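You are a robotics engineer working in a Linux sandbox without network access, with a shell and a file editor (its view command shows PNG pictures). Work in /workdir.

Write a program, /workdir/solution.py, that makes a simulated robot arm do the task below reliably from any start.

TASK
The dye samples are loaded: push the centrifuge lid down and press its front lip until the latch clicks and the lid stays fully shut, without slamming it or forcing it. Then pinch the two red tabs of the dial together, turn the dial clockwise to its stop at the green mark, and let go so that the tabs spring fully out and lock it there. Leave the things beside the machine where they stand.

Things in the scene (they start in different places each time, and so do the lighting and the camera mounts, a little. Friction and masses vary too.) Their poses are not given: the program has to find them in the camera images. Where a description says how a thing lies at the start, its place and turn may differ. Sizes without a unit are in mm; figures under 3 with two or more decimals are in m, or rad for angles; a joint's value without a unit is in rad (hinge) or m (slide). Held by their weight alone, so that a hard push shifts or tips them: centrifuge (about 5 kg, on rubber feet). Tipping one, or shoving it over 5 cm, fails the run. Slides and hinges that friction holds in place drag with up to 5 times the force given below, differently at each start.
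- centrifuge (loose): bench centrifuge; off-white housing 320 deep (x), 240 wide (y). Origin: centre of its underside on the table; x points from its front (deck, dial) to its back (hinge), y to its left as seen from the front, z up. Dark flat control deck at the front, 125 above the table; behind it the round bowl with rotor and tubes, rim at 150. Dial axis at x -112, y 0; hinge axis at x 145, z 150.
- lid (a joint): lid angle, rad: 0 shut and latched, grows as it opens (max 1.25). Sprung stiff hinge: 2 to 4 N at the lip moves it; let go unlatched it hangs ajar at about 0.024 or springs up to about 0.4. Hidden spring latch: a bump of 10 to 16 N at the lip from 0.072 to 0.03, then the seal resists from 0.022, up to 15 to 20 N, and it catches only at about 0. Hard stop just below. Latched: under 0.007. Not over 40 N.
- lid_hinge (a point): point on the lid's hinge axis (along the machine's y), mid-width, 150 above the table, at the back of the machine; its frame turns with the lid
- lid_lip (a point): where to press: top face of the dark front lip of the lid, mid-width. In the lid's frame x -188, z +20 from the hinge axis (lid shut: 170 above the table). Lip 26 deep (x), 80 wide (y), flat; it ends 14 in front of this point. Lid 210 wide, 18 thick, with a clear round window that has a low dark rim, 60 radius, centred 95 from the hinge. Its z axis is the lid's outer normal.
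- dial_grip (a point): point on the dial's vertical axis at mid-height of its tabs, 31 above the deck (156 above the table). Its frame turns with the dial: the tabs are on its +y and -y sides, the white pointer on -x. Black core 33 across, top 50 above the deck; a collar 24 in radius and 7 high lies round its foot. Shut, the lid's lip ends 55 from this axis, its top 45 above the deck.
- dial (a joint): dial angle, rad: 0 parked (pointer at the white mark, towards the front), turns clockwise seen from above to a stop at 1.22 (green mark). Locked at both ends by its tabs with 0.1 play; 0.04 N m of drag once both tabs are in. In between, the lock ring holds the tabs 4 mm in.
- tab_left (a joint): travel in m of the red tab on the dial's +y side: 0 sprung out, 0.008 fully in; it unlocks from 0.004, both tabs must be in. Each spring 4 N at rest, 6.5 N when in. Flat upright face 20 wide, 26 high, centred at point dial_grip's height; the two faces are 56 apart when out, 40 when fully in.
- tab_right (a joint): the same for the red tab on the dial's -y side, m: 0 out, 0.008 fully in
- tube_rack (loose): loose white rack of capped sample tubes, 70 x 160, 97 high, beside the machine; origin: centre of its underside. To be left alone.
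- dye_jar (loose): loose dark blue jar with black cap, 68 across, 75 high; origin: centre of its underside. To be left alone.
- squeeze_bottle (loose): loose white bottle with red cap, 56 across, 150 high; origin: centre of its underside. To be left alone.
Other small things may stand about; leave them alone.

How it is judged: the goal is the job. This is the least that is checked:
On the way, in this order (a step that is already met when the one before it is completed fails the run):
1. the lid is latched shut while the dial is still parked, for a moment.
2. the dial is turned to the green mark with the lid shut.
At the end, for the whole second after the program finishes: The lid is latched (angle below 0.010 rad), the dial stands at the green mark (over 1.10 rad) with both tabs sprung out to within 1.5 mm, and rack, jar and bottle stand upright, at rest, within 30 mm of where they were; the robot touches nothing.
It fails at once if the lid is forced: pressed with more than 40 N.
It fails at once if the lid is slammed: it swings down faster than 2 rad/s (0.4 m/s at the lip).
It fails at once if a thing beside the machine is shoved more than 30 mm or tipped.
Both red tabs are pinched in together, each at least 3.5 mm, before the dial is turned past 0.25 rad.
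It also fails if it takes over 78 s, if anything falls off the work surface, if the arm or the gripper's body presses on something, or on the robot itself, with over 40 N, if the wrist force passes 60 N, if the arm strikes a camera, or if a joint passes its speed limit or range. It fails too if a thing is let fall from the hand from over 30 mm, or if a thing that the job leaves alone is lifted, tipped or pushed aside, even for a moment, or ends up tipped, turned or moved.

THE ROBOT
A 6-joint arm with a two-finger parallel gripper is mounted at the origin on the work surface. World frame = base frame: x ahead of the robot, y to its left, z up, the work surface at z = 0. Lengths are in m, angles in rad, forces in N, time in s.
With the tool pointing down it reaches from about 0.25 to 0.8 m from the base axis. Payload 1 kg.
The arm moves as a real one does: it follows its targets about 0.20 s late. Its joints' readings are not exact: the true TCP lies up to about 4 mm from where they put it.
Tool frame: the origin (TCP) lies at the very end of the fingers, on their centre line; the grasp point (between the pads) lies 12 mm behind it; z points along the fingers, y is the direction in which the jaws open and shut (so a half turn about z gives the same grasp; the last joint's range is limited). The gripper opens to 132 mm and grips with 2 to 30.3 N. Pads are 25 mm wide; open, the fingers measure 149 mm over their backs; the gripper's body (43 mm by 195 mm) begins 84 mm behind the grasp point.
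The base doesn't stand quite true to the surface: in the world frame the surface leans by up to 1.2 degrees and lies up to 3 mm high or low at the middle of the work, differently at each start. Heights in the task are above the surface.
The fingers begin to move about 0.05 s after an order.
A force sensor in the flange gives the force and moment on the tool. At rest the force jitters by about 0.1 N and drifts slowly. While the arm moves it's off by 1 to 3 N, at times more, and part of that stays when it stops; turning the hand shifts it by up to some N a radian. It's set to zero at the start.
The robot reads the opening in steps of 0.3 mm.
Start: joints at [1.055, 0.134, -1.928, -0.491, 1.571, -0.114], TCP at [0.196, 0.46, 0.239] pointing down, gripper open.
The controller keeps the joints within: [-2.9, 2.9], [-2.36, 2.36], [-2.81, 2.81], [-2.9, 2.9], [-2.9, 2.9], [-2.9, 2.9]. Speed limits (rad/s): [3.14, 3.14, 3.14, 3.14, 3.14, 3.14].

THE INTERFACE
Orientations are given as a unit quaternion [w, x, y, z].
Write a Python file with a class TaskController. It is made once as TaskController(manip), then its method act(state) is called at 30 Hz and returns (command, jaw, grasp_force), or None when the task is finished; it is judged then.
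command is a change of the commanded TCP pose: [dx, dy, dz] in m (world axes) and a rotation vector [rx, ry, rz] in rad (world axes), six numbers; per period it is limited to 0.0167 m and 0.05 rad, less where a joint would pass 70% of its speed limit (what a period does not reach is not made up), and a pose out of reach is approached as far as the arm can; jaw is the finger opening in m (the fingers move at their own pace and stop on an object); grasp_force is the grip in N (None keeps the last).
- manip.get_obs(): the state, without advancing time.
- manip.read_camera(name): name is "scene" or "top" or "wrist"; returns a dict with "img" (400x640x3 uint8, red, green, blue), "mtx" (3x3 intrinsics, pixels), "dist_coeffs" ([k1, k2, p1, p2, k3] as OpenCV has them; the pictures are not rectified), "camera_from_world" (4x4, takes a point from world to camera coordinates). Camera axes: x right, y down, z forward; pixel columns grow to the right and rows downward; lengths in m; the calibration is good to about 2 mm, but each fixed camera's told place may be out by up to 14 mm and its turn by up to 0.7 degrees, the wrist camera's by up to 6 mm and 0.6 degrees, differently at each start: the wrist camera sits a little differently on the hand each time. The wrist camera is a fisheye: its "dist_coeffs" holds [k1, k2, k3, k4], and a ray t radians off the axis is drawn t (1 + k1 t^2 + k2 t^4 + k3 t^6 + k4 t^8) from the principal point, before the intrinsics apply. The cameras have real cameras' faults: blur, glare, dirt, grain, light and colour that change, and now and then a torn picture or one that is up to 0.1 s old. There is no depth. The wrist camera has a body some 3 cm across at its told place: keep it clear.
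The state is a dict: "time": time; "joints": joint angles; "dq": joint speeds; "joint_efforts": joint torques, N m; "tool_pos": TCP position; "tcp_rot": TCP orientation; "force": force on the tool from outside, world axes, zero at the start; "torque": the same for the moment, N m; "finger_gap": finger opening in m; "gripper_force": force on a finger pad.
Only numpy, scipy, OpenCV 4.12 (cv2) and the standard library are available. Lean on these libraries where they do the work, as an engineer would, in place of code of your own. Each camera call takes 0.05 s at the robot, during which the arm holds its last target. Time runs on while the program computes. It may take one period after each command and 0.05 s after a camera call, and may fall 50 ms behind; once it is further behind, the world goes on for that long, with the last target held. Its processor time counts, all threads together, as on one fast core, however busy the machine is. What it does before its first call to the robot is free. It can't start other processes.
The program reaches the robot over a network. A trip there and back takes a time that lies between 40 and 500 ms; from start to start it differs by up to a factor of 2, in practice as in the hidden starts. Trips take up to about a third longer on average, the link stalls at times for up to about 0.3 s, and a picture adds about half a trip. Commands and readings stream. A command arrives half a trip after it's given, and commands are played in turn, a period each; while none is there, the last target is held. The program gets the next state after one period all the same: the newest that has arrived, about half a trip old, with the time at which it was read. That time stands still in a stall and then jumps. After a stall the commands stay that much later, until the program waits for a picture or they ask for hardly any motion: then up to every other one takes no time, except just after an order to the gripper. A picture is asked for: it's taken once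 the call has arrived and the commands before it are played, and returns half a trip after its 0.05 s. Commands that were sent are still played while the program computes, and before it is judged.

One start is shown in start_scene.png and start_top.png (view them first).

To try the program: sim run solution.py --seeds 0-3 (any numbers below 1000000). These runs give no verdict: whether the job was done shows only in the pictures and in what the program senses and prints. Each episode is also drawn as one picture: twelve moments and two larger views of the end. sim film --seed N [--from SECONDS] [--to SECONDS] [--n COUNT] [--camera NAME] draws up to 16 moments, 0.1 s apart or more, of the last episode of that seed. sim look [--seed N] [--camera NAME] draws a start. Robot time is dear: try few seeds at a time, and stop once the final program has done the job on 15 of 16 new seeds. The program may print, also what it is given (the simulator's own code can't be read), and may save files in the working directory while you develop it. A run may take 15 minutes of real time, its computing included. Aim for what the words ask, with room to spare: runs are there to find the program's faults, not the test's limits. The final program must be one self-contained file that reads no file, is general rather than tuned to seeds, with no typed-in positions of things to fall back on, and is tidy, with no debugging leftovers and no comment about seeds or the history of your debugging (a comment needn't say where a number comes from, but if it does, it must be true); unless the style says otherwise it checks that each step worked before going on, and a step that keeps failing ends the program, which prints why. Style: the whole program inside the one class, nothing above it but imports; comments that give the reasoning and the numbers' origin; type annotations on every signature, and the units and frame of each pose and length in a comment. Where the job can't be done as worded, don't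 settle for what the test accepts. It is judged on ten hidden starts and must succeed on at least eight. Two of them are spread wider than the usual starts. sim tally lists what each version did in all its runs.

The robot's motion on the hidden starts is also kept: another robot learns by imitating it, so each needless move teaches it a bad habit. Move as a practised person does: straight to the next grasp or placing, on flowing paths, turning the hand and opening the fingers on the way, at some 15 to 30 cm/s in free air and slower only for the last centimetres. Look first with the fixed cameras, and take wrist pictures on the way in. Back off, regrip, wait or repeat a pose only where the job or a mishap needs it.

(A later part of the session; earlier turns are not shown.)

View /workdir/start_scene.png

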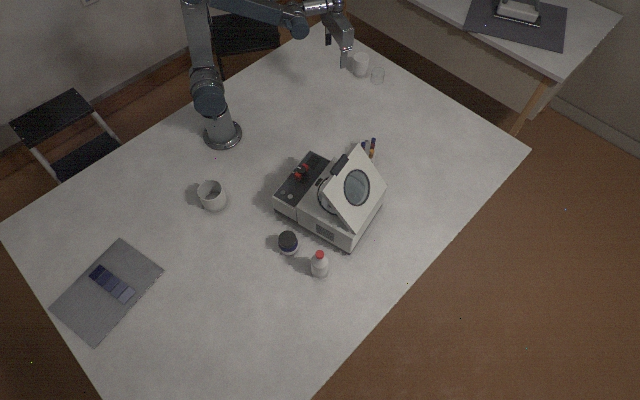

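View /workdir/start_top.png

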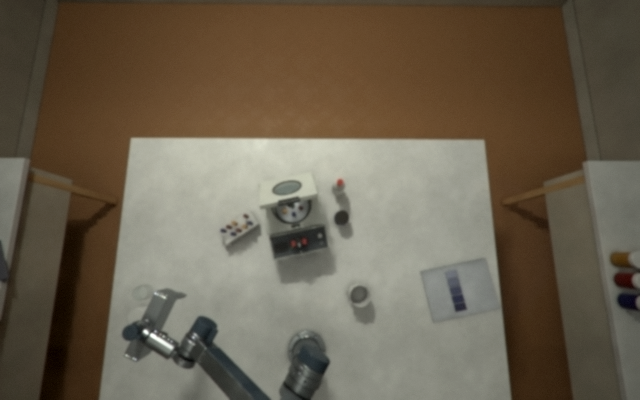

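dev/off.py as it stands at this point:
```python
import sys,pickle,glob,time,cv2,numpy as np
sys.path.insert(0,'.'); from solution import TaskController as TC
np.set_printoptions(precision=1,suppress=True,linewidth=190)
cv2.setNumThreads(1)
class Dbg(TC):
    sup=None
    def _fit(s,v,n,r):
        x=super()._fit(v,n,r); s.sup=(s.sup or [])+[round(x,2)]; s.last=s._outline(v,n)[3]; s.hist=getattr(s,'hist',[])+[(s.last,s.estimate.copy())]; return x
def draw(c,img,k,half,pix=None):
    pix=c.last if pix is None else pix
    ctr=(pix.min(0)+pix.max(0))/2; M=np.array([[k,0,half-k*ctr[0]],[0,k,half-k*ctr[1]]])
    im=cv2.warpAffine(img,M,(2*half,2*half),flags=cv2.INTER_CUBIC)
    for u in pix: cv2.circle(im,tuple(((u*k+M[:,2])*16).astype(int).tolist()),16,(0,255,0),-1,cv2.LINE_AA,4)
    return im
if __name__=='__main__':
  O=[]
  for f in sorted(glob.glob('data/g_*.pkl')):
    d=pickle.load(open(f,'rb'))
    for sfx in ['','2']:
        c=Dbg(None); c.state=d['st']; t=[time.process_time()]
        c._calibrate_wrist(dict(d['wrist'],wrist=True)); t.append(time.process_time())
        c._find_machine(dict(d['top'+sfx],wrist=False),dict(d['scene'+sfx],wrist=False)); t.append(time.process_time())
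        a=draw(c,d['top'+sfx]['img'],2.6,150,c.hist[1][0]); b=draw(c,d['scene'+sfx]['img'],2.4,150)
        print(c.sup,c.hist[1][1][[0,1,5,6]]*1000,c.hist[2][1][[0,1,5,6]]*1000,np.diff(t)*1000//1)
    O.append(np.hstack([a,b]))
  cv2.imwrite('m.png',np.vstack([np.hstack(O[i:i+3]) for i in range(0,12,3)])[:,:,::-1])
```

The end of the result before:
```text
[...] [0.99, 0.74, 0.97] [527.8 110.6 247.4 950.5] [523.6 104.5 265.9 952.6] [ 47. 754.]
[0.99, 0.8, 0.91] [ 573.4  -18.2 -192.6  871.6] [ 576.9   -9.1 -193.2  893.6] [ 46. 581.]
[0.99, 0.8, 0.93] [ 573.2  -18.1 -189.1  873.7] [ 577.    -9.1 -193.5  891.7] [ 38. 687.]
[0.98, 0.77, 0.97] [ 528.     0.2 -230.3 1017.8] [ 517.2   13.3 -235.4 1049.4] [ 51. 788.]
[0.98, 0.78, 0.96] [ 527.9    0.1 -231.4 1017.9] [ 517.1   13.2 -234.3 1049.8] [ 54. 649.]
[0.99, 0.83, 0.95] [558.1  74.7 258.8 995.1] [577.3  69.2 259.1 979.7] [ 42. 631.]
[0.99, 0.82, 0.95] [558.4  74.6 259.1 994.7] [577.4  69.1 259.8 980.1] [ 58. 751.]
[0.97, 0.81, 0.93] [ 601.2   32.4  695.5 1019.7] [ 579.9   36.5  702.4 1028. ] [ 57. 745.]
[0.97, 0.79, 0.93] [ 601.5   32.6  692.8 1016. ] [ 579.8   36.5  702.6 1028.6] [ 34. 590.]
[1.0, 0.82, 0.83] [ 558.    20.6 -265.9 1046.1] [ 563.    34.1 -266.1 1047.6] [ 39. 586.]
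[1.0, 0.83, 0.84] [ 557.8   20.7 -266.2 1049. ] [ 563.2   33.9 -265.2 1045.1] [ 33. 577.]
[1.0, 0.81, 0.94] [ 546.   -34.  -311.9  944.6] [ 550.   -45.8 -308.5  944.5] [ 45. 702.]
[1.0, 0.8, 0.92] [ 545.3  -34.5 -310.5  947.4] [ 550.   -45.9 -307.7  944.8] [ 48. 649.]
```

```bash
cd /workdir; cat > dev/tail.py <<'E'


import pickle, time
Base = TaskController
class TaskController(Base):
    def __init__(s, m):
        super().__init__(m); s.log=[]; s.looks=[]; s.sup=[]
    def _fit(s,v,n,r):
        x=super()._fit(v,n,r); s.sup.append(round(x,2)); return x
    def _look(s,cams,f,subj):
        def g(*views):
            s.sup=[]; e,c=s.estimate.copy(),s.covariance.copy(); t=time.process_time(); ok=f(*views)
            s.looks.append(dict(name=f.__name__,views=views,state=s.state,e=e,c=c,e2=s.estimate.copy(),ct=s.camera_from_tool,sup=s.sup))
            print('%5.1f'%s.state['time'],f.__name__,ok,s.sup,' '.join('%.1f'%v for v in s.estimate*1000),'cpu %.2f'%(time.process_time()-t)); return ok
        super()._look(cams,g,subj)
    def act(s,st):
        r=super().act(st); g=s.steps; names=[]
        while g is not None and getattr(g,'gi_frame',None) is not None: names.append(g.gi_code.co_name); g=g.gi_yieldfrom
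        s.log.append((names[1] if len(names)>1 else '',s.position.copy(),s.heading.as_quat(),st,s.force_zero.copy(),s.jaw))
        if r is None:
            n='/workdir/data/r_%d.pkl'%time.time_ns(); pickle.dump((s.log,s.looks),open(n,'wb')); print(n)
        return r
E
cat > dev/go.sh <<'E'
cd /workdir; cat solution.py dev/tail.py $2 > dev/logged.py; sim run dev/logged.py --seeds $1
E
cat > dev/show.py <<'E'
import sys,pickle,glob,numpy as np
from scipy.spatial.transform import Rotation as R
f=sorted(glob.glob('data/r_*.pkl'))[int(sys.argv[1])]; log,looks=pickle.load(open(f,'rb')); k=int(sys.argv[2])
F=lambda v,p='%6.1f':' '.join(p%x for x in v)
yaw=lambda r:np.arctan2(r.as_matrix()[1,0],r.as_matrix()[0,0])
for i,(n,p,q,st,f0,jaw) in enumerate(log):
    if i%k==0 and any(a in n for a in sys.argv[3:]):
        print('%-10s %5.2f'%(n[1:11],st['time']),F(p*1e3),'|',F(st['tool_pos']*1e3),'|',F(st['force']-f0,'%5.1f'),'| %.3f %.3f tz %.2f gap %.1f gf %.1f'%(yaw(R.from_quat(q)),yaw(R.from_quat(st['tcp_rot'],scalar_first=True)),st['torque'][2],st['finger_gap']*1e3,st['gripper_force']))
E
sh dev/go.sh 0; python3 dev/show.py -1 3 swing press above_dial pinch turn let
```

```text
seed 0: ran (17.95 s, 0.62 s of it while the program computed)
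  peaks (forces smoothed over 0.04 s; joint_speed as a share of its limit): {'wrist_N': 24.68, 'joint_speed': 0.35}
  printed:
      0.2 _calibrate_wrist True [0.98] 0.0 0.0 0.0 0.0 0.0 0.0 0.0 0.0 0.0 0.0 1.0 4.7 -2.2 -0.8 -2.2 -5.2 cpu 0.06
      0.6 _find_machine True [0.8, 0.86] 555.2 -50.7 0.0 0.0 0.0 -48.1 984.5 0.0 0.0 0.0 1.0 4.7 -2.2 -0.8 -2.2 -5.2 cpu 0.85
      4.7 _refine_lid True [0.76] 556.0 -50.9 0.3 15.6 1.4 -48.2 979.4 0.0 0.0 0.0 1.4 4.6 -2.1 -1.4 -4.5 -5.1 cpu 0.08
     11.8 _refine_dial True [0.93, 0.83] 556.6 -53.0 -0.2 14.7 0.8 -44.5 13.9 2.8 0.0 0.0 1.8 4.4 -2.1 -2.7 -6.9 -3.9 cpu 0.06
     16.5 _inspect_dial True [0.8, 0.75] 557.1 -53.3 -0.3 16.0 0.2 -44.2 12.1 1201.5 -1.0 0.6 1.7 4.3 -2.1 -3.5 -6.2 -3.9 cpu 0.07
    Done: the lid is latched and the dial locked at 1.20 rad.
    /workdir/data/r_1799217010796714116.pkl
seed 0 drawn, picture: /workdir/pics/film_14_0.png
1 run
swing_lid_  4.74  642.8  -55.1  360.8 |  642.1  -54.2  363.2 |   0.1   0.2   0.4 | -0.048 -0.047 tz -0.05 gap 0.5 gf 0.0
swing_lid_  4.86  644.1  -56.2  355.3 |  642.3  -54.3  362.8 |   0.1   0.1   0.1 | -0.048 -0.047 tz -0.04 gap 0.5 gf 0.0
swing_lid_  4.95  645.0  -58.1  344.9 |  642.4  -54.5  362.5 |   0.2   0.5   0.0 | -0.048 -0.048 tz -0.04 gap 0.5 gf 0.0
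swing_lid_  5.05  639.7  -59.6  331.6 |  642.8  -54.8  361.6 |   0.0   0.2   0.1 | -0.048 -0.048 tz -0.05 gap 0.5 gf 0.0
swing_lid_  5.15  630.5  -59.6  325.3 |  645.2  -56.0  359.6 |  -0.7  -0.2   0.7 | -0.048 -0.049 tz -0.04 gap 0.5 gf 0.0
swing_lid_  5.24  624.0  -59.2  322.1 |  645.4  -57.4  351.1 |   1.2  -0.2   0.5 | -0.048 -0.049 tz -0.05 gap 0.5 gf 0.0
swing_lid_  5.34  617.9  -58.9  318.7 |  642.1  -58.9  336.0 |   0.8   0.3   0.4 | -0.048 -0.049 tz -0.05 gap 0.5 gf 0.0
swing_lid_  5.45  609.5  -58.4  313.7 |  634.4  -59.6  324.3 |   0.4   0.1   0.1 | -0.048 -0.050 tz -0.05 gap 0.5 gf 0.0
swing_lid_  5.54  597.6  -57.7  305.5 |  628.4  -59.6  320.4 |   0.7   0.0   0.2 | -0.048 -0.050 tz -0.05 gap 0.5 gf 0.0
swing_lid_  5.65  585.3  -56.9  295.5 |  621.8  -59.3  317.1 |   3.0  -0.1   1.6 | -0.048 -0.050 tz -0.05 gap 0.5 gf 1.2
swing_lid_  5.75  573.8  -56.2  284.5 |  614.5  -59.0  313.0 |   3.9  -0.1   1.3 | -0.048 -0.049 tz -0.05 gap 0.5 gf 1.2
swing_lid_  5.84  563.3  -55.5  272.6 |  605.2  -58.5  306.8 |   4.1  -0.6   1.3 | -0.048 -0.049 tz -0.06 gap 0.5 gf 1.3
swing_lid_  5.95  553.8  -54.9  259.9 |  592.7  -57.8  297.4 |   4.3  -0.4   1.7 | -0.048 -0.050 tz -0.05 gap 0.5 gf 1.3
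swing_lid_  6.05  545.3  -54.2  246.4 |  581.2  -57.2  287.2 |   3.4  -0.5   1.4 | -0.048 -0.050 tz -0.04 gap 0.5 gf 1.3
swing_lid_  6.15  538.0  -53.7  232.3 |  570.5  -56.6  276.0 |   3.8  -0.3   1.9 | -0.048 -0.050 tz -0.04 gap 0.5 gf 1.3
swing_lid_  6.26  531.9  -53.2  217.6 |  559.8  -56.0  262.8 |   3.2  -1.5   1.4 | -0.048 -0.050 tz -0.05 gap 0.5 gf 1.3
swing_lid_  6.34  527.1  -52.7  202.9 |  552.5  -55.5  252.1 |   3.9  -1.3   1.8 | -0.048 -0.050 tz -0.04 gap 0.5 gf 1.3
swing_lid_  6.45  524.3  -52.4  191.9 |  544.0  -55.0  237.4 |   3.6  -0.9   2.0 | -0.048 -0.050 tz -0.04 gap 0.5 gf 1.3
swing_lid_  6.55  523.0  -52.2  185.7 |  537.3  -54.4  224.2 |   2.7  -1.5   1.8 | -0.048 -0.050 tz -0.04 gap 0.5 gf 1.3
swing_lid_  6.65  522.0  -52.1  183.2 |  532.2  -53.8  212.5 |   4.4  -1.1   2.3 | -0.048 -0.050 tz -0.05 gap 0.5 gf 1.4
swing_lid_  6.73  520.8  -52.0  181.0 |  528.9  -53.5  202.6 |   3.5  -1.5   2.4 | -0.048 -0.050 tz -0.05 gap 0.5 gf 1.4
swing_lid_  6.85  520.0  -51.9  178.7 |  525.7  -53.0  192.3 |   4.0  -0.9   2.7 | -0.048 -0.050 tz -0.05 gap 0.5 gf 1.4
swing_lid_  6.93  519.5  -51.8  176.3 |  524.2  -52.7  187.9 |   3.4  -0.8   3.2 | -0.048 -0.049 tz -0.05 gap 0.5 gf 1.4
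swing_lid_  7.05  519.0  -51.8  173.8 |  522.4  -52.2  184.0 |   3.2  -1.2   3.1 | -0.048 -0.049 tz -0.04 gap 0.5 gf 1.4
swing_lid_  7.16  518.6  -51.7  171.4 |  522.2  -52.2  182.4 |  -0.5   0.4  12.1 | -0.048 -0.048 tz -0.05 gap 0.5 gf 5.4
press_lid   7.25  518.3  -51.7  170.2 |  521.9  -52.1  181.0 |  -1.0   0.1  12.0 | -0.048 -0.048 tz -0.05 gap 0.5 gf 6.1
press_lid   7.34  518.0  -51.6  169.7 |  521.7  -52.1  179.1 |  -1.6  -0.5  14.0 | -0.048 -0.048 tz -0.05 gap 0.5 gf 6.8
press_lid   7.45  517.7  -51.6  169.3 |  521.3  -52.0  176.7 |   0.4  -0.6  11.6 | -0.048 -0.048 tz -0.06 gap 0.5 gf 5.7
press_lid   7.54  517.5  -51.6  168.8 |  520.9  -52.0  174.7 |   4.2  -0.0   8.9 | -0.048 -0.048 tz -0.06 gap 0.5 gf 4.3
press_lid   7.65  517.3  -51.5  168.3 |  520.8  -52.0  173.9 |   3.1  -0.2  10.6 | -0.048 -0.048 tz -0.06 gap 0.5 gf 5.2
press_lid   7.75  517.0  -51.5  167.8 |  520.8  -52.0  173.7 |   3.2   0.1  10.7 | -0.048 -0.048 tz -0.06 gap 0.5 gf 5.2
press_lid   7.85  516.8  -51.4  167.3 |  520.7  -52.0  173.4 |   3.8  -0.1  11.2 | -0.048 -0.048 tz -0.06 gap 0.5 gf 5.3
press_lid   7.94  516.6  -51.4  166.8 |  520.7  -52.0  173.1 |   4.0  -0.1  11.6 | -0.048 -0.048 tz -0.07 gap 0.5 gf 5.7
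press_lid   8.05  516.4  -51.4  166.3 |  520.7  -52.0  172.8 |   4.4  -0.1  11.7 | -0.048 -0.048 tz -0.07 gap 0.5 gf 5.6
press_lid   8.13  516.2  -51.3  165.8 |  520.6  -52.0  172.6 |   4.6  -0.3  12.1 | -0.048 -0.048 tz -0.07 gap 0.5 gf 5.9
press_lid   8.25  516.0  -51.3  165.3 |  520.6  -52.0  172.2 |   4.6  -0.8  12.6 | -0.048 -0.048 tz -0.07 gap 0.5 gf 5.9
press_lid   8.36  515.8  -51.3  164.8 |  520.5  -52.0  171.9 |   4.8  -1.2  13.0 | -0.048 -0.048 tz -0.06 gap 0.5 gf 6.1
press_lid   8.46  515.6  -51.3  164.3 |  520.5  -51.9  171.6 |   4.6  -0.8  13.7 | -0.048 -0.048 tz -0.07 gap 0.5 gf 6.4
press_lid   8.55  515.4  -51.2  163.9 |  520.5  -51.9  171.3 |   4.8  -0.8  13.7 | -0.048 -0.048 tz -0.06 gap 0.5 gf 6.5
press_lid   8.65  515.2  -51.2  163.4 |  520.4  -51.9  171.0 |   5.5  -1.4  13.2 | -0.048 -0.048 tz -0.07 gap 0.5 gf 6.3
press_lid   8.76  515.1  -51.2  163.0 |  520.4  -51.9  170.7 |   4.0  -0.8  15.9 | -0.048 -0.048 tz -0.07 gap 0.5 gf 7.7
press_lid   8.85  514.9  -51.2  162.6 |  520.4  -51.9  170.7 |   3.1  -0.7  17.2 | -0.048 -0.048 tz -0.06 gap 0.5 gf 8.3
press_lid   8.95  514.8  -51.2  162.3 |  520.4  -51.9  170.6 |   1.9  -0.6  18.8 | -0.048 -0.048 tz -0.06 gap 0.5 gf 9.0
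press_lid   9.05  514.6  -51.2  162.0 |  520.4  -51.9  170.6 |   1.7  -0.9  19.3 | -0.048 -0.048 tz -0.06 gap 0.5 gf 9.4
press_lid   9.15  514.5  -51.1  161.7 |  520.4  -51.9  170.3 |   1.4  -0.7  20.4 | -0.048 -0.048 tz -0.07 gap 0.5 gf 9.9
press_lid   9.25  514.4  -51.1  161.5 |  520.4  -51.9  170.1 |   1.0  -0.7  21.4 | -0.048 -0.048 tz -0.07 gap 0.5 gf 10.3
press_lid   9.35  514.3  -51.1  161.3 |  520.4  -51.9  170.0 |   1.3  -0.7  21.8 | -0.048 -0.048 tz -0.06 gap 0.5 gf 10.5
press_lid   9.44  514.2  -51.1  161.1 |  520.4  -51.9  169.9 |   0.8  -0.6  22.3 | -0.048 -0.048 tz -0.07 gap 0.5 gf 10.7
press_lid   9.55  514.0  -51.1  160.9 |  520.3  -51.9  169.7 |   1.0  -0.8  22.4 | -0.048 -0.048 tz -0.07 gap 0.5 gf 10.9
press_lid   9.64  514.0  -51.1  160.7 |  520.3  -51.9  169.7 |   1.1  -1.0  22.8 | -0.048 -0.048 tz -0.07 gap 0.5 gf 11.0
press_lid   9.76  513.9  -51.1  160.5 |  520.3  -51.9  169.6 |   0.8  -1.2  23.1 | -0.048 -0.048 tz -0.07 gap 0.5 gf 11.2
press_lid   9.85  513.8  -51.1  160.3 |  520.3  -51.9  169.5 |   1.1  -1.0  23.6 | -0.048 -0.048 tz -0.07 gap 0.5 gf 11.3
press_lid   9.94  513.7  -51.1  160.2 |  520.3  -51.9  169.4 |   1.0  -0.3  23.8 | -0.048 -0.048 tz -0.07 gap 0.5 gf 11.5
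press_lid  10.05  513.6  -51.1  160.0 |  520.3  -51.9  169.3 |   0.7  -0.3  24.1 | -0.048 -0.048 tz -0.07 gap 0.5 gf 11.6
press_lid  10.15  513.6  -51.1  159.9 |  520.3  -51.9  169.2 |   1.0   0.0  24.5 | -0.048 -0.048 tz -0.07 gap 0.5 gf 11.8
press_lid  10.25  513.5  -51.1  159.7 |  520.3  -51.9  169.2 |   0.7  -0.1  25.0 | -0.048 -0.048 tz -0.07 gap 0.5 gf 11.9
press_lid  10.35  513.4  -51.0  159.6 |  520.3  -51.9  169.1 |   0.9  -0.2  25.0 | -0.048 -0.048 tz -0.07 gap 0.5 gf 12.0
go_above_d 10.45  513.4  -51.0  159.8 |  520.3  -51.9  169.0 |   0.9   0.1  25.2 | -0.048 -0.048 tz -0.07 gap 0.5 gf 12.1
go_above_d 10.54  513.4  -51.0  164.0 |  520.3  -51.9  169.0 |   0.9   0.1  25.4 | -0.048 -0.048 tz -0.07 gap 0.5 gf 12.2
go_above_d 10.65  513.2  -51.0  173.1 |  520.3  -51.9  168.9 |   1.0   0.1  25.8 | -0.048 -0.048 tz -0.07 gap 0.5 gf 12.3
go_above_d 10.75  510.5  -50.9  186.9 |  520.3  -51.9  168.9 |   0.8   0.1  25.7 | -0.048 -0.048 tz -0.07 gap 0.5 gf 12.3
go_above_d 10.83  495.8  -50.4  195.6 |  520.1  -51.9  169.0 |  12.2  -2.2  20.8 | -0.048 -0.048 tz -0.09 gap 0.5 gf 10.2
go_above_d 10.94  477.9  -49.8  197.2 |  516.7  -51.4  170.9 |   6.1  -2.1   7.1 | -0.048 -0.048 tz -0.06 gap 5.8 gf 3.7
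go_above_d 11.05  462.2  -49.2  197.5 |  508.9  -50.1  175.7 |   1.8   0.3  -0.6 | -0.048 -0.048 tz -0.05 gap 28.6 gf 0.0
go_above_d 11.16  451.4  -48.9  197.5 |  500.1  -50.1  187.1 |   0.6   0.8  -0.4 | -0.048 -0.048 tz -0.05 gap 54.5 gf 0.0
go_above_d 11.24  445.6  -48.7  197.5 |  487.8  -49.6  191.5 |   0.5   0.3   0.2 | -0.048 -0.048 tz -0.04 gap 67.1 gf 0.0
go_above_d 11.34  444.4  -48.6  197.5 |  471.9  -48.9  193.3 |  -0.1   0.8  -0.1 | -0.048 -0.048 tz -0.04 gap 69.7 gf 0.0
go_above_d 11.45  444.4  -48.6  197.5 |  457.6  -48.3  193.8 |   0.5  -0.2  -0.6 | -0.048 -0.048 tz -0.06 gap 70.0 gf 0.0
go_above_d 11.54  444.4  -48.6  197.5 |  449.9  -48.0  194.4 |   0.7   0.0  -0.2 | -0.048 -0.048 tz -0.06 gap 70.0 gf 0.0
pinch_tabs 11.88  444.5  -48.8  196.5 |  444.9  -48.2  197.4 |   0.1   0.1  -0.1 | -0.048 -0.048 tz -0.06 gap 70.0 gf 0.0
pinch_tabs 11.97  444.6  -49.3  190.9 |  444.7  -48.3  197.6 |   0.5   0.0  -0.2 | -0.048 -0.048 tz -0.06 gap 70.0 gf 0.0
pinch_tabs 12.06  444.7  -49.9  181.5 |  444.7  -48.3  197.7 |   0.4   0.3  -0.2 | -0.048 -0.048 tz -0.06 gap 70.0 gf 0.0
pinch_tabs 12.18  444.8  -50.2  171.7 |  445.0  -48.6  197.7 |   0.1   0.2  -0.4 | -0.048 -0.048 tz -0.05 gap 70.0 gf 0.0
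pinch_tabs 12.28  444.8  -50.3  162.0 |  445.6  -49.2  195.1 |  -0.6   0.5   0.9 | -0.048 -0.048 tz -0.05 gap 70.0 gf 0.0
pinch_tabs 12.38  444.8  -50.3  152.5 |  445.4  -49.6  187.2 |  -0.7   0.4   0.7 | -0.047 -0.048 tz -0.05 gap 70.0 gf 0.0
pinch_tabs 12.47  444.8  -50.2  147.0 |  445.0  -49.9  177.0 |  -0.4   0.5   1.2 | -0.047 -0.048 tz -0.06 gap 70.0 gf 0.0
pinch_tabs 12.57  444.8  -50.2  145.9 |  445.0  -50.1  167.3 |  -0.3   1.1   0.7 | -0.047 -0.048 tz -0.05 gap 70.0 gf 0.0
pinch_tabs 12.67  444.8  -50.2  145.9 |  444.8  -50.1  158.8 |  -0.9  -0.0  -0.1 | -0.047 -0.048 tz -0.05 gap 70.0 gf 0.0
pinch_tabs 12.78  444.8  -50.2  145.9 |  444.5  -50.0  151.2 |  -0.1   0.9  -0.2 | -0.047 -0.048 tz -0.05 gap 70.0 gf 0.0
pinch_tabs 12.86  444.8  -50.2  145.9 |  444.6  -50.0  148.4 |  -0.4   0.0   0.4 | -0.047 -0.048 tz -0.05 gap 69.2 gf 0.0
pinch_tabs 12.97  444.8  -50.2  145.9 |  445.0  -50.6  147.6 |  -4.8  -0.8   6.1 | -0.047 -0.048 tz -0.03 gap 47.7 gf 5.3
turn_dial  13.07  444.7  -50.2  145.9 |  445.1  -50.8  147.7 |  -7.9  -0.7   9.9 | -0.053 -0.048 tz -0.03 gap 39.3 gf 16.0
turn_dial  13.17  444.6  -50.2  145.9 |  445.1  -50.8  147.7 |  -8.3  -0.5  10.6 | -0.084 -0.048 tz -0.03 gap 39.6 gf 16.0
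turn_dial  13.28  444.5  -50.2  145.9 |  445.1  -50.8  147.6 |  -8.5  -0.9  10.7 | -0.136 -0.048 tz -0.02 gap 39.6 gf 16.0
turn_dial  13.36  444.4  -50.3  145.9 |  445.1  -50.8  147.6 |  -8.6  -0.7  10.9 | -0.208 -0.051 tz 0.06 gap 39.6 gf 16.0
turn_dial  13.47  444.3  -50.3  145.9 |  445.1  -50.8  147.6 |  -9.3  -0.3  11.2 | -0.294 -0.078 tz 0.08 gap 39.6 gf 16.0
turn_dial  13.57  444.1  -50.3  145.9 |  445.1  -50.8  147.6 |  -8.4  -0.9  11.2 | -0.393 -0.121 tz 0.07 gap 39.6 gf 16.0
turn_dial  13.68  444.0  -50.3  145.9 |  445.1  -50.7  147.6 |  -8.3  -0.3  12.0 | -0.501 -0.183 tz 0.08 gap 39.6 gf 16.0
turn_dial  13.77  443.9  -50.3  145.9 |  445.1  -50.7  147.6 |  -8.4  -0.3  12.4 | -0.614 -0.254 tz 0.07 gap 39.6 gf 16.0
turn_dial  13.88  443.8  -50.3  145.9 |  445.1  -50.7  147.6 |  -8.5   0.7  12.5 | -0.728 -0.353 tz 0.07 gap 39.6 gf 16.0
turn_dial  13.97  443.7  -50.3  145.9 |  445.1  -50.7  147.6 |  -8.7   0.1  14.3 | -0.841 -0.455 tz 0.06 gap 39.6 gf 16.0
turn_dial  14.07  443.6  -50.3  145.9 |  445.1  -50.7  147.6 |  -7.6   0.4  13.3 | -0.948 -0.554 tz 0.07 gap 39.6 gf 16.0
turn_dial  14.18  443.5  -50.3  145.9 |  445.1  -50.6  147.6 |  -7.3   0.6  13.3 | -1.047 -0.675 tz 0.06 gap 39.6 gf 16.0
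turn_dial  14.28  443.4  -50.3  145.9 |  445.1  -50.6  147.6 |  -6.7  -0.3  12.8 | -1.134 -0.795 tz 0.06 gap 39.6 gf 16.0
turn_dial  14.38  443.4  -50.3  145.9 |  445.1  -50.6  147.6 |  -6.6  -0.9  13.0 | -1.206 -0.894 tz 0.06 gap 39.6 gf 16.0
turn_dial  14.47  443.3  -50.3  145.9 |  445.1  -50.5  147.6 |  -6.1  -0.5  12.5 | -1.258 -0.995 tz 0.05 gap 39.6 gf 16.0
turn_dial  14.57  443.2  -50.3  145.9 |  445.1  -50.5  147.6 |  -5.9  -0.9  12.2 | -1.288 -1.085 tz 0.03 gap 39.6 gf 16.0
turn_dial  14.68  443.2  -50.3  145.9 |  445.1  -50.5  147.6 |  -5.5  -0.4  11.2 | -1.294 -1.162 tz 0.03 gap 39.6 gf 16.0
turn_dial  14.77  443.2  -50.3  145.9 |  445.2  -50.5  147.6 |  -5.3  -0.6  12.0 | -1.294 -1.217 tz 0.04 gap 39.6 gf 16.0
turn_dial  14.87  443.2  -50.3  145.9 |  445.2  -50.5  147.6 |  -5.6  -1.4  11.0 | -1.294 -1.257 tz 0.03 gap 39.6 gf 16.0
turn_dial  14.97  443.2  -50.3  145.9 |  445.2  -50.4  147.6 |  -5.4  -1.0  11.1 | -1.294 -1.278 tz 0.19 gap 39.6 gf 16.0
let_go     15.07  443.2  -50.3  145.9 |  445.2  -50.4  147.6 |  -5.3  -1.4  11.2 | -1.294 -1.285 tz 0.32 gap 39.6 gf 16.0
let_go     15.18  443.2  -50.3  145.9 |  445.2  -50.4  147.6 |  -5.4  -1.4  11.2 | -1.294 -1.288 tz 0.37 gap 39.6 gf 16.0
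let_go     15.28  443.2  -50.3  145.9 |  445.0  -50.4  147.4 |  -3.3  -3.2   5.8 | -1.294 -1.290 tz 0.17 gap 43.5 gf 5.6
let_go     15.38  443.2  -50.3  146.2 |  444.5  -50.4  147.0 |  -3.8  -6.7  -0.3 | -1.294 -1.292 tz -0.11 gap 60.3 gf 0.0
let_go     15.47  443.3  -50.3  150.0 |  443.6  -50.2  146.2 |  -3.5  -5.3  -0.0 | -1.294 -1.293 tz -0.09 gap 65.2 gf 0.0
let_go     15.57  443.5  -50.5  158.6 |  443.5  -50.1  146.1 |  -3.4  -5.6   0.5 | -1.294 -1.294 tz -0.10 gap 66.0 gf 0.0
let_go     15.68  443.9  -50.6  171.6 |  442.7  -49.9  145.6 |  -2.2  -5.1   0.3 | -1.294 -1.294 tz -0.09 gap 66.0 gf 0.0
let_go     15.78  444.3  -50.8  186.0 |  440.6  -49.4  146.0 |  -3.0  -4.5  -0.9 | -1.294 -1.294 tz -0.08 gap 66.0 gf 0.0
let_go     15.87  444.6  -51.0  197.6 |  440.5  -49.4  152.2 |  -2.9  -4.2  -0.7 | -1.294 -1.294 tz -0.09 gap 66.0 gf 0.0
let_go     15.96  444.8  -51.1  204.6 |  442.0  -49.7  163.0 |  -2.7  -4.8  -0.2 | -1.294 -1.294 tz -0.08 gap 66.0 gf 0.0
let_go     16.07  444.9  -51.1  206.9 |  442.9  -50.0  178.3 |  -2.4  -5.1   0.3 | -1.294 -1.294 tz -0.08 gap 66.0 gf 0.0
let_go     16.18  444.9  -51.1  206.9 |  443.7  -50.2  190.4 |  -2.9  -5.1   0.3 | -1.294 -1.294 tz -0.09 gap 66.0 gf 0.0
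let_go     16.27  444.9  -51.1  206.9 |  444.2  -50.3  199.2 |  -2.7  -5.1   0.2 | -1.294 -1.294 tz -0.09 gap 66.0 gf 0.0
```

View /workdir/pics/film_14_0.png

```bash
cd /workdir; cat > dev/replay.py <<'E'
import sys; sys.path.insert(0,'dev')
from off import *
fs=sorted(glob.glob('data/r_*.pkl'))[int(sys.argv[1]):]
if len(sys.argv)>2: fs=fs[:int(sys.argv[2])]
rows=[]
for f in fs:
    log,looks=pickle.load(open(f,'rb')); c=Dbg(None); O=[]
    for L in looks:
        c.state=L['state']; c.sup=[]; c.hist=[]
        if L['name']=='_inspect_dial': c.estimate[c.DIAL]=L['e'][c.DIAL]
        ok=getattr(c,L['name'])(*L['views'])
        if L['name'] not in('_calibrate_wrist','_find_machine'):
            print(f[-8:-4],L['name'],ok,c.sup,c.estimate[:10]*1000,'axis',c._on_dial_axis(.156)*1000)
            im=cv2.resize(L['views'][0]['img'],None,fx=1,fy=1)
            for u in np.vstack([h[0] for h in c.hist]): cv2.circle(im,tuple((u*16).astype(int).tolist()),12,(0,255,0),-1,cv2.LINE_AA,4)
            O.append(im)
    while len(O)<3: O.append(np.zeros((400,640,3),'u1'))
    rows.append(np.hstack(O[:3]))
cv2.imwrite('m.png',np.vstack(rows[-5:])[:,:,::-1])
E
python3 dev/replay.py -1
```

View /workdir/m.png

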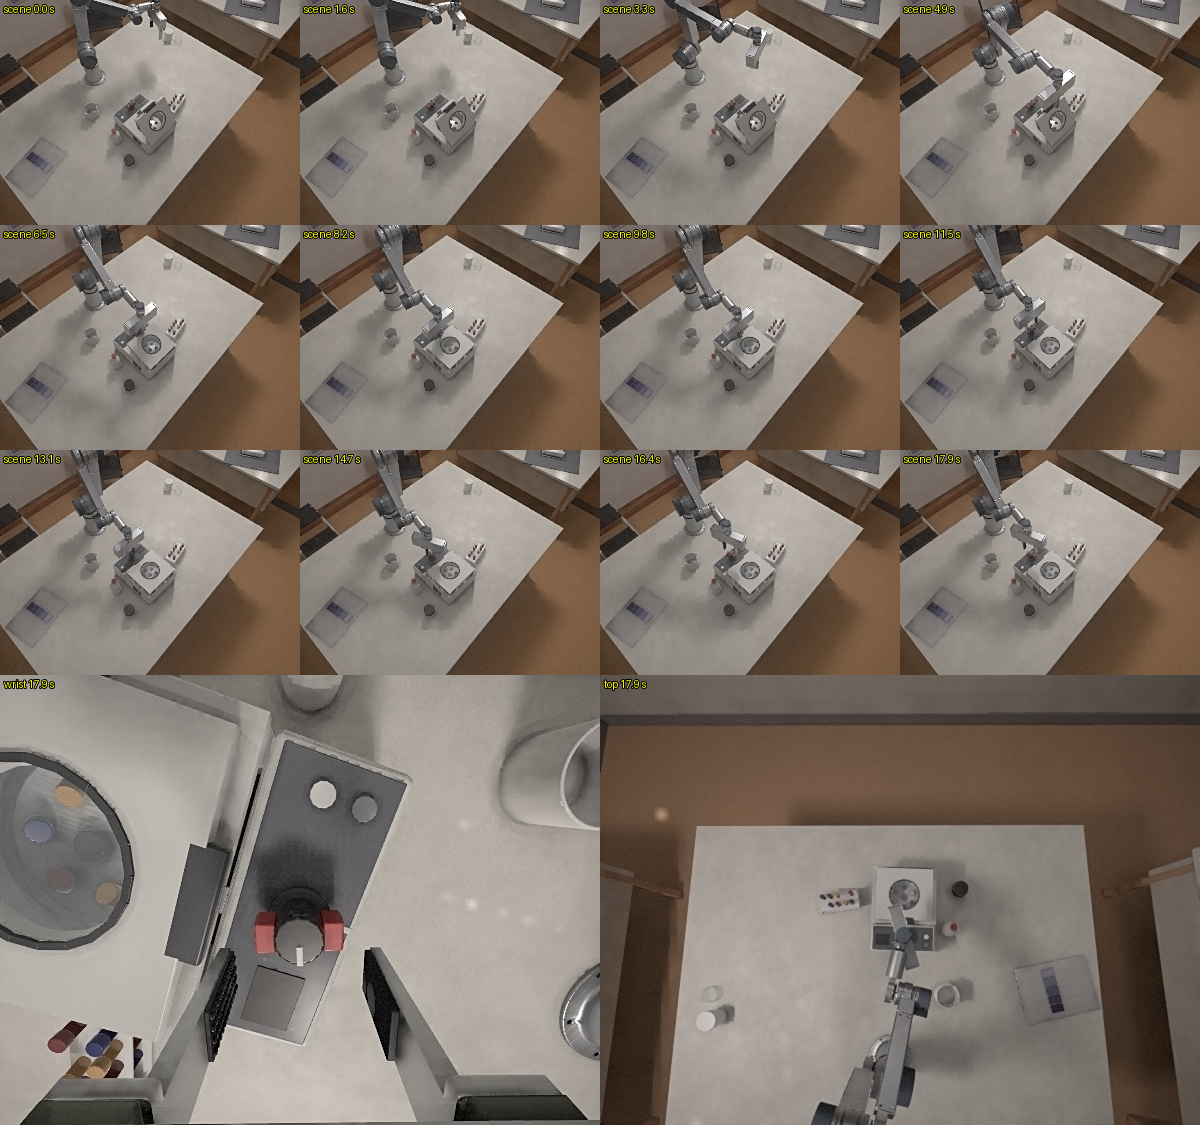

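```text
4116 _refine_lid True [0.76] [556.  -50.9   0.3  15.6   1.4 -48.2 979.4   0.    0.    0. ] axis [444.4 -48.  156.5]
4116 _refine_dial True [0.93, 0.83] [556.6 -53.   -0.2  14.7   0.8 -44.5  13.9   2.8   0.    0. ] axis [444.8 -50.4 155.9]
4116 _inspect_dial True [0.8, 0.75] [ 557.1  -53.3   -0.3   16.     0.2  -44.2   12.1 1201.5   -1.     0.6] axis [445.2 -50.8 155.8]
```

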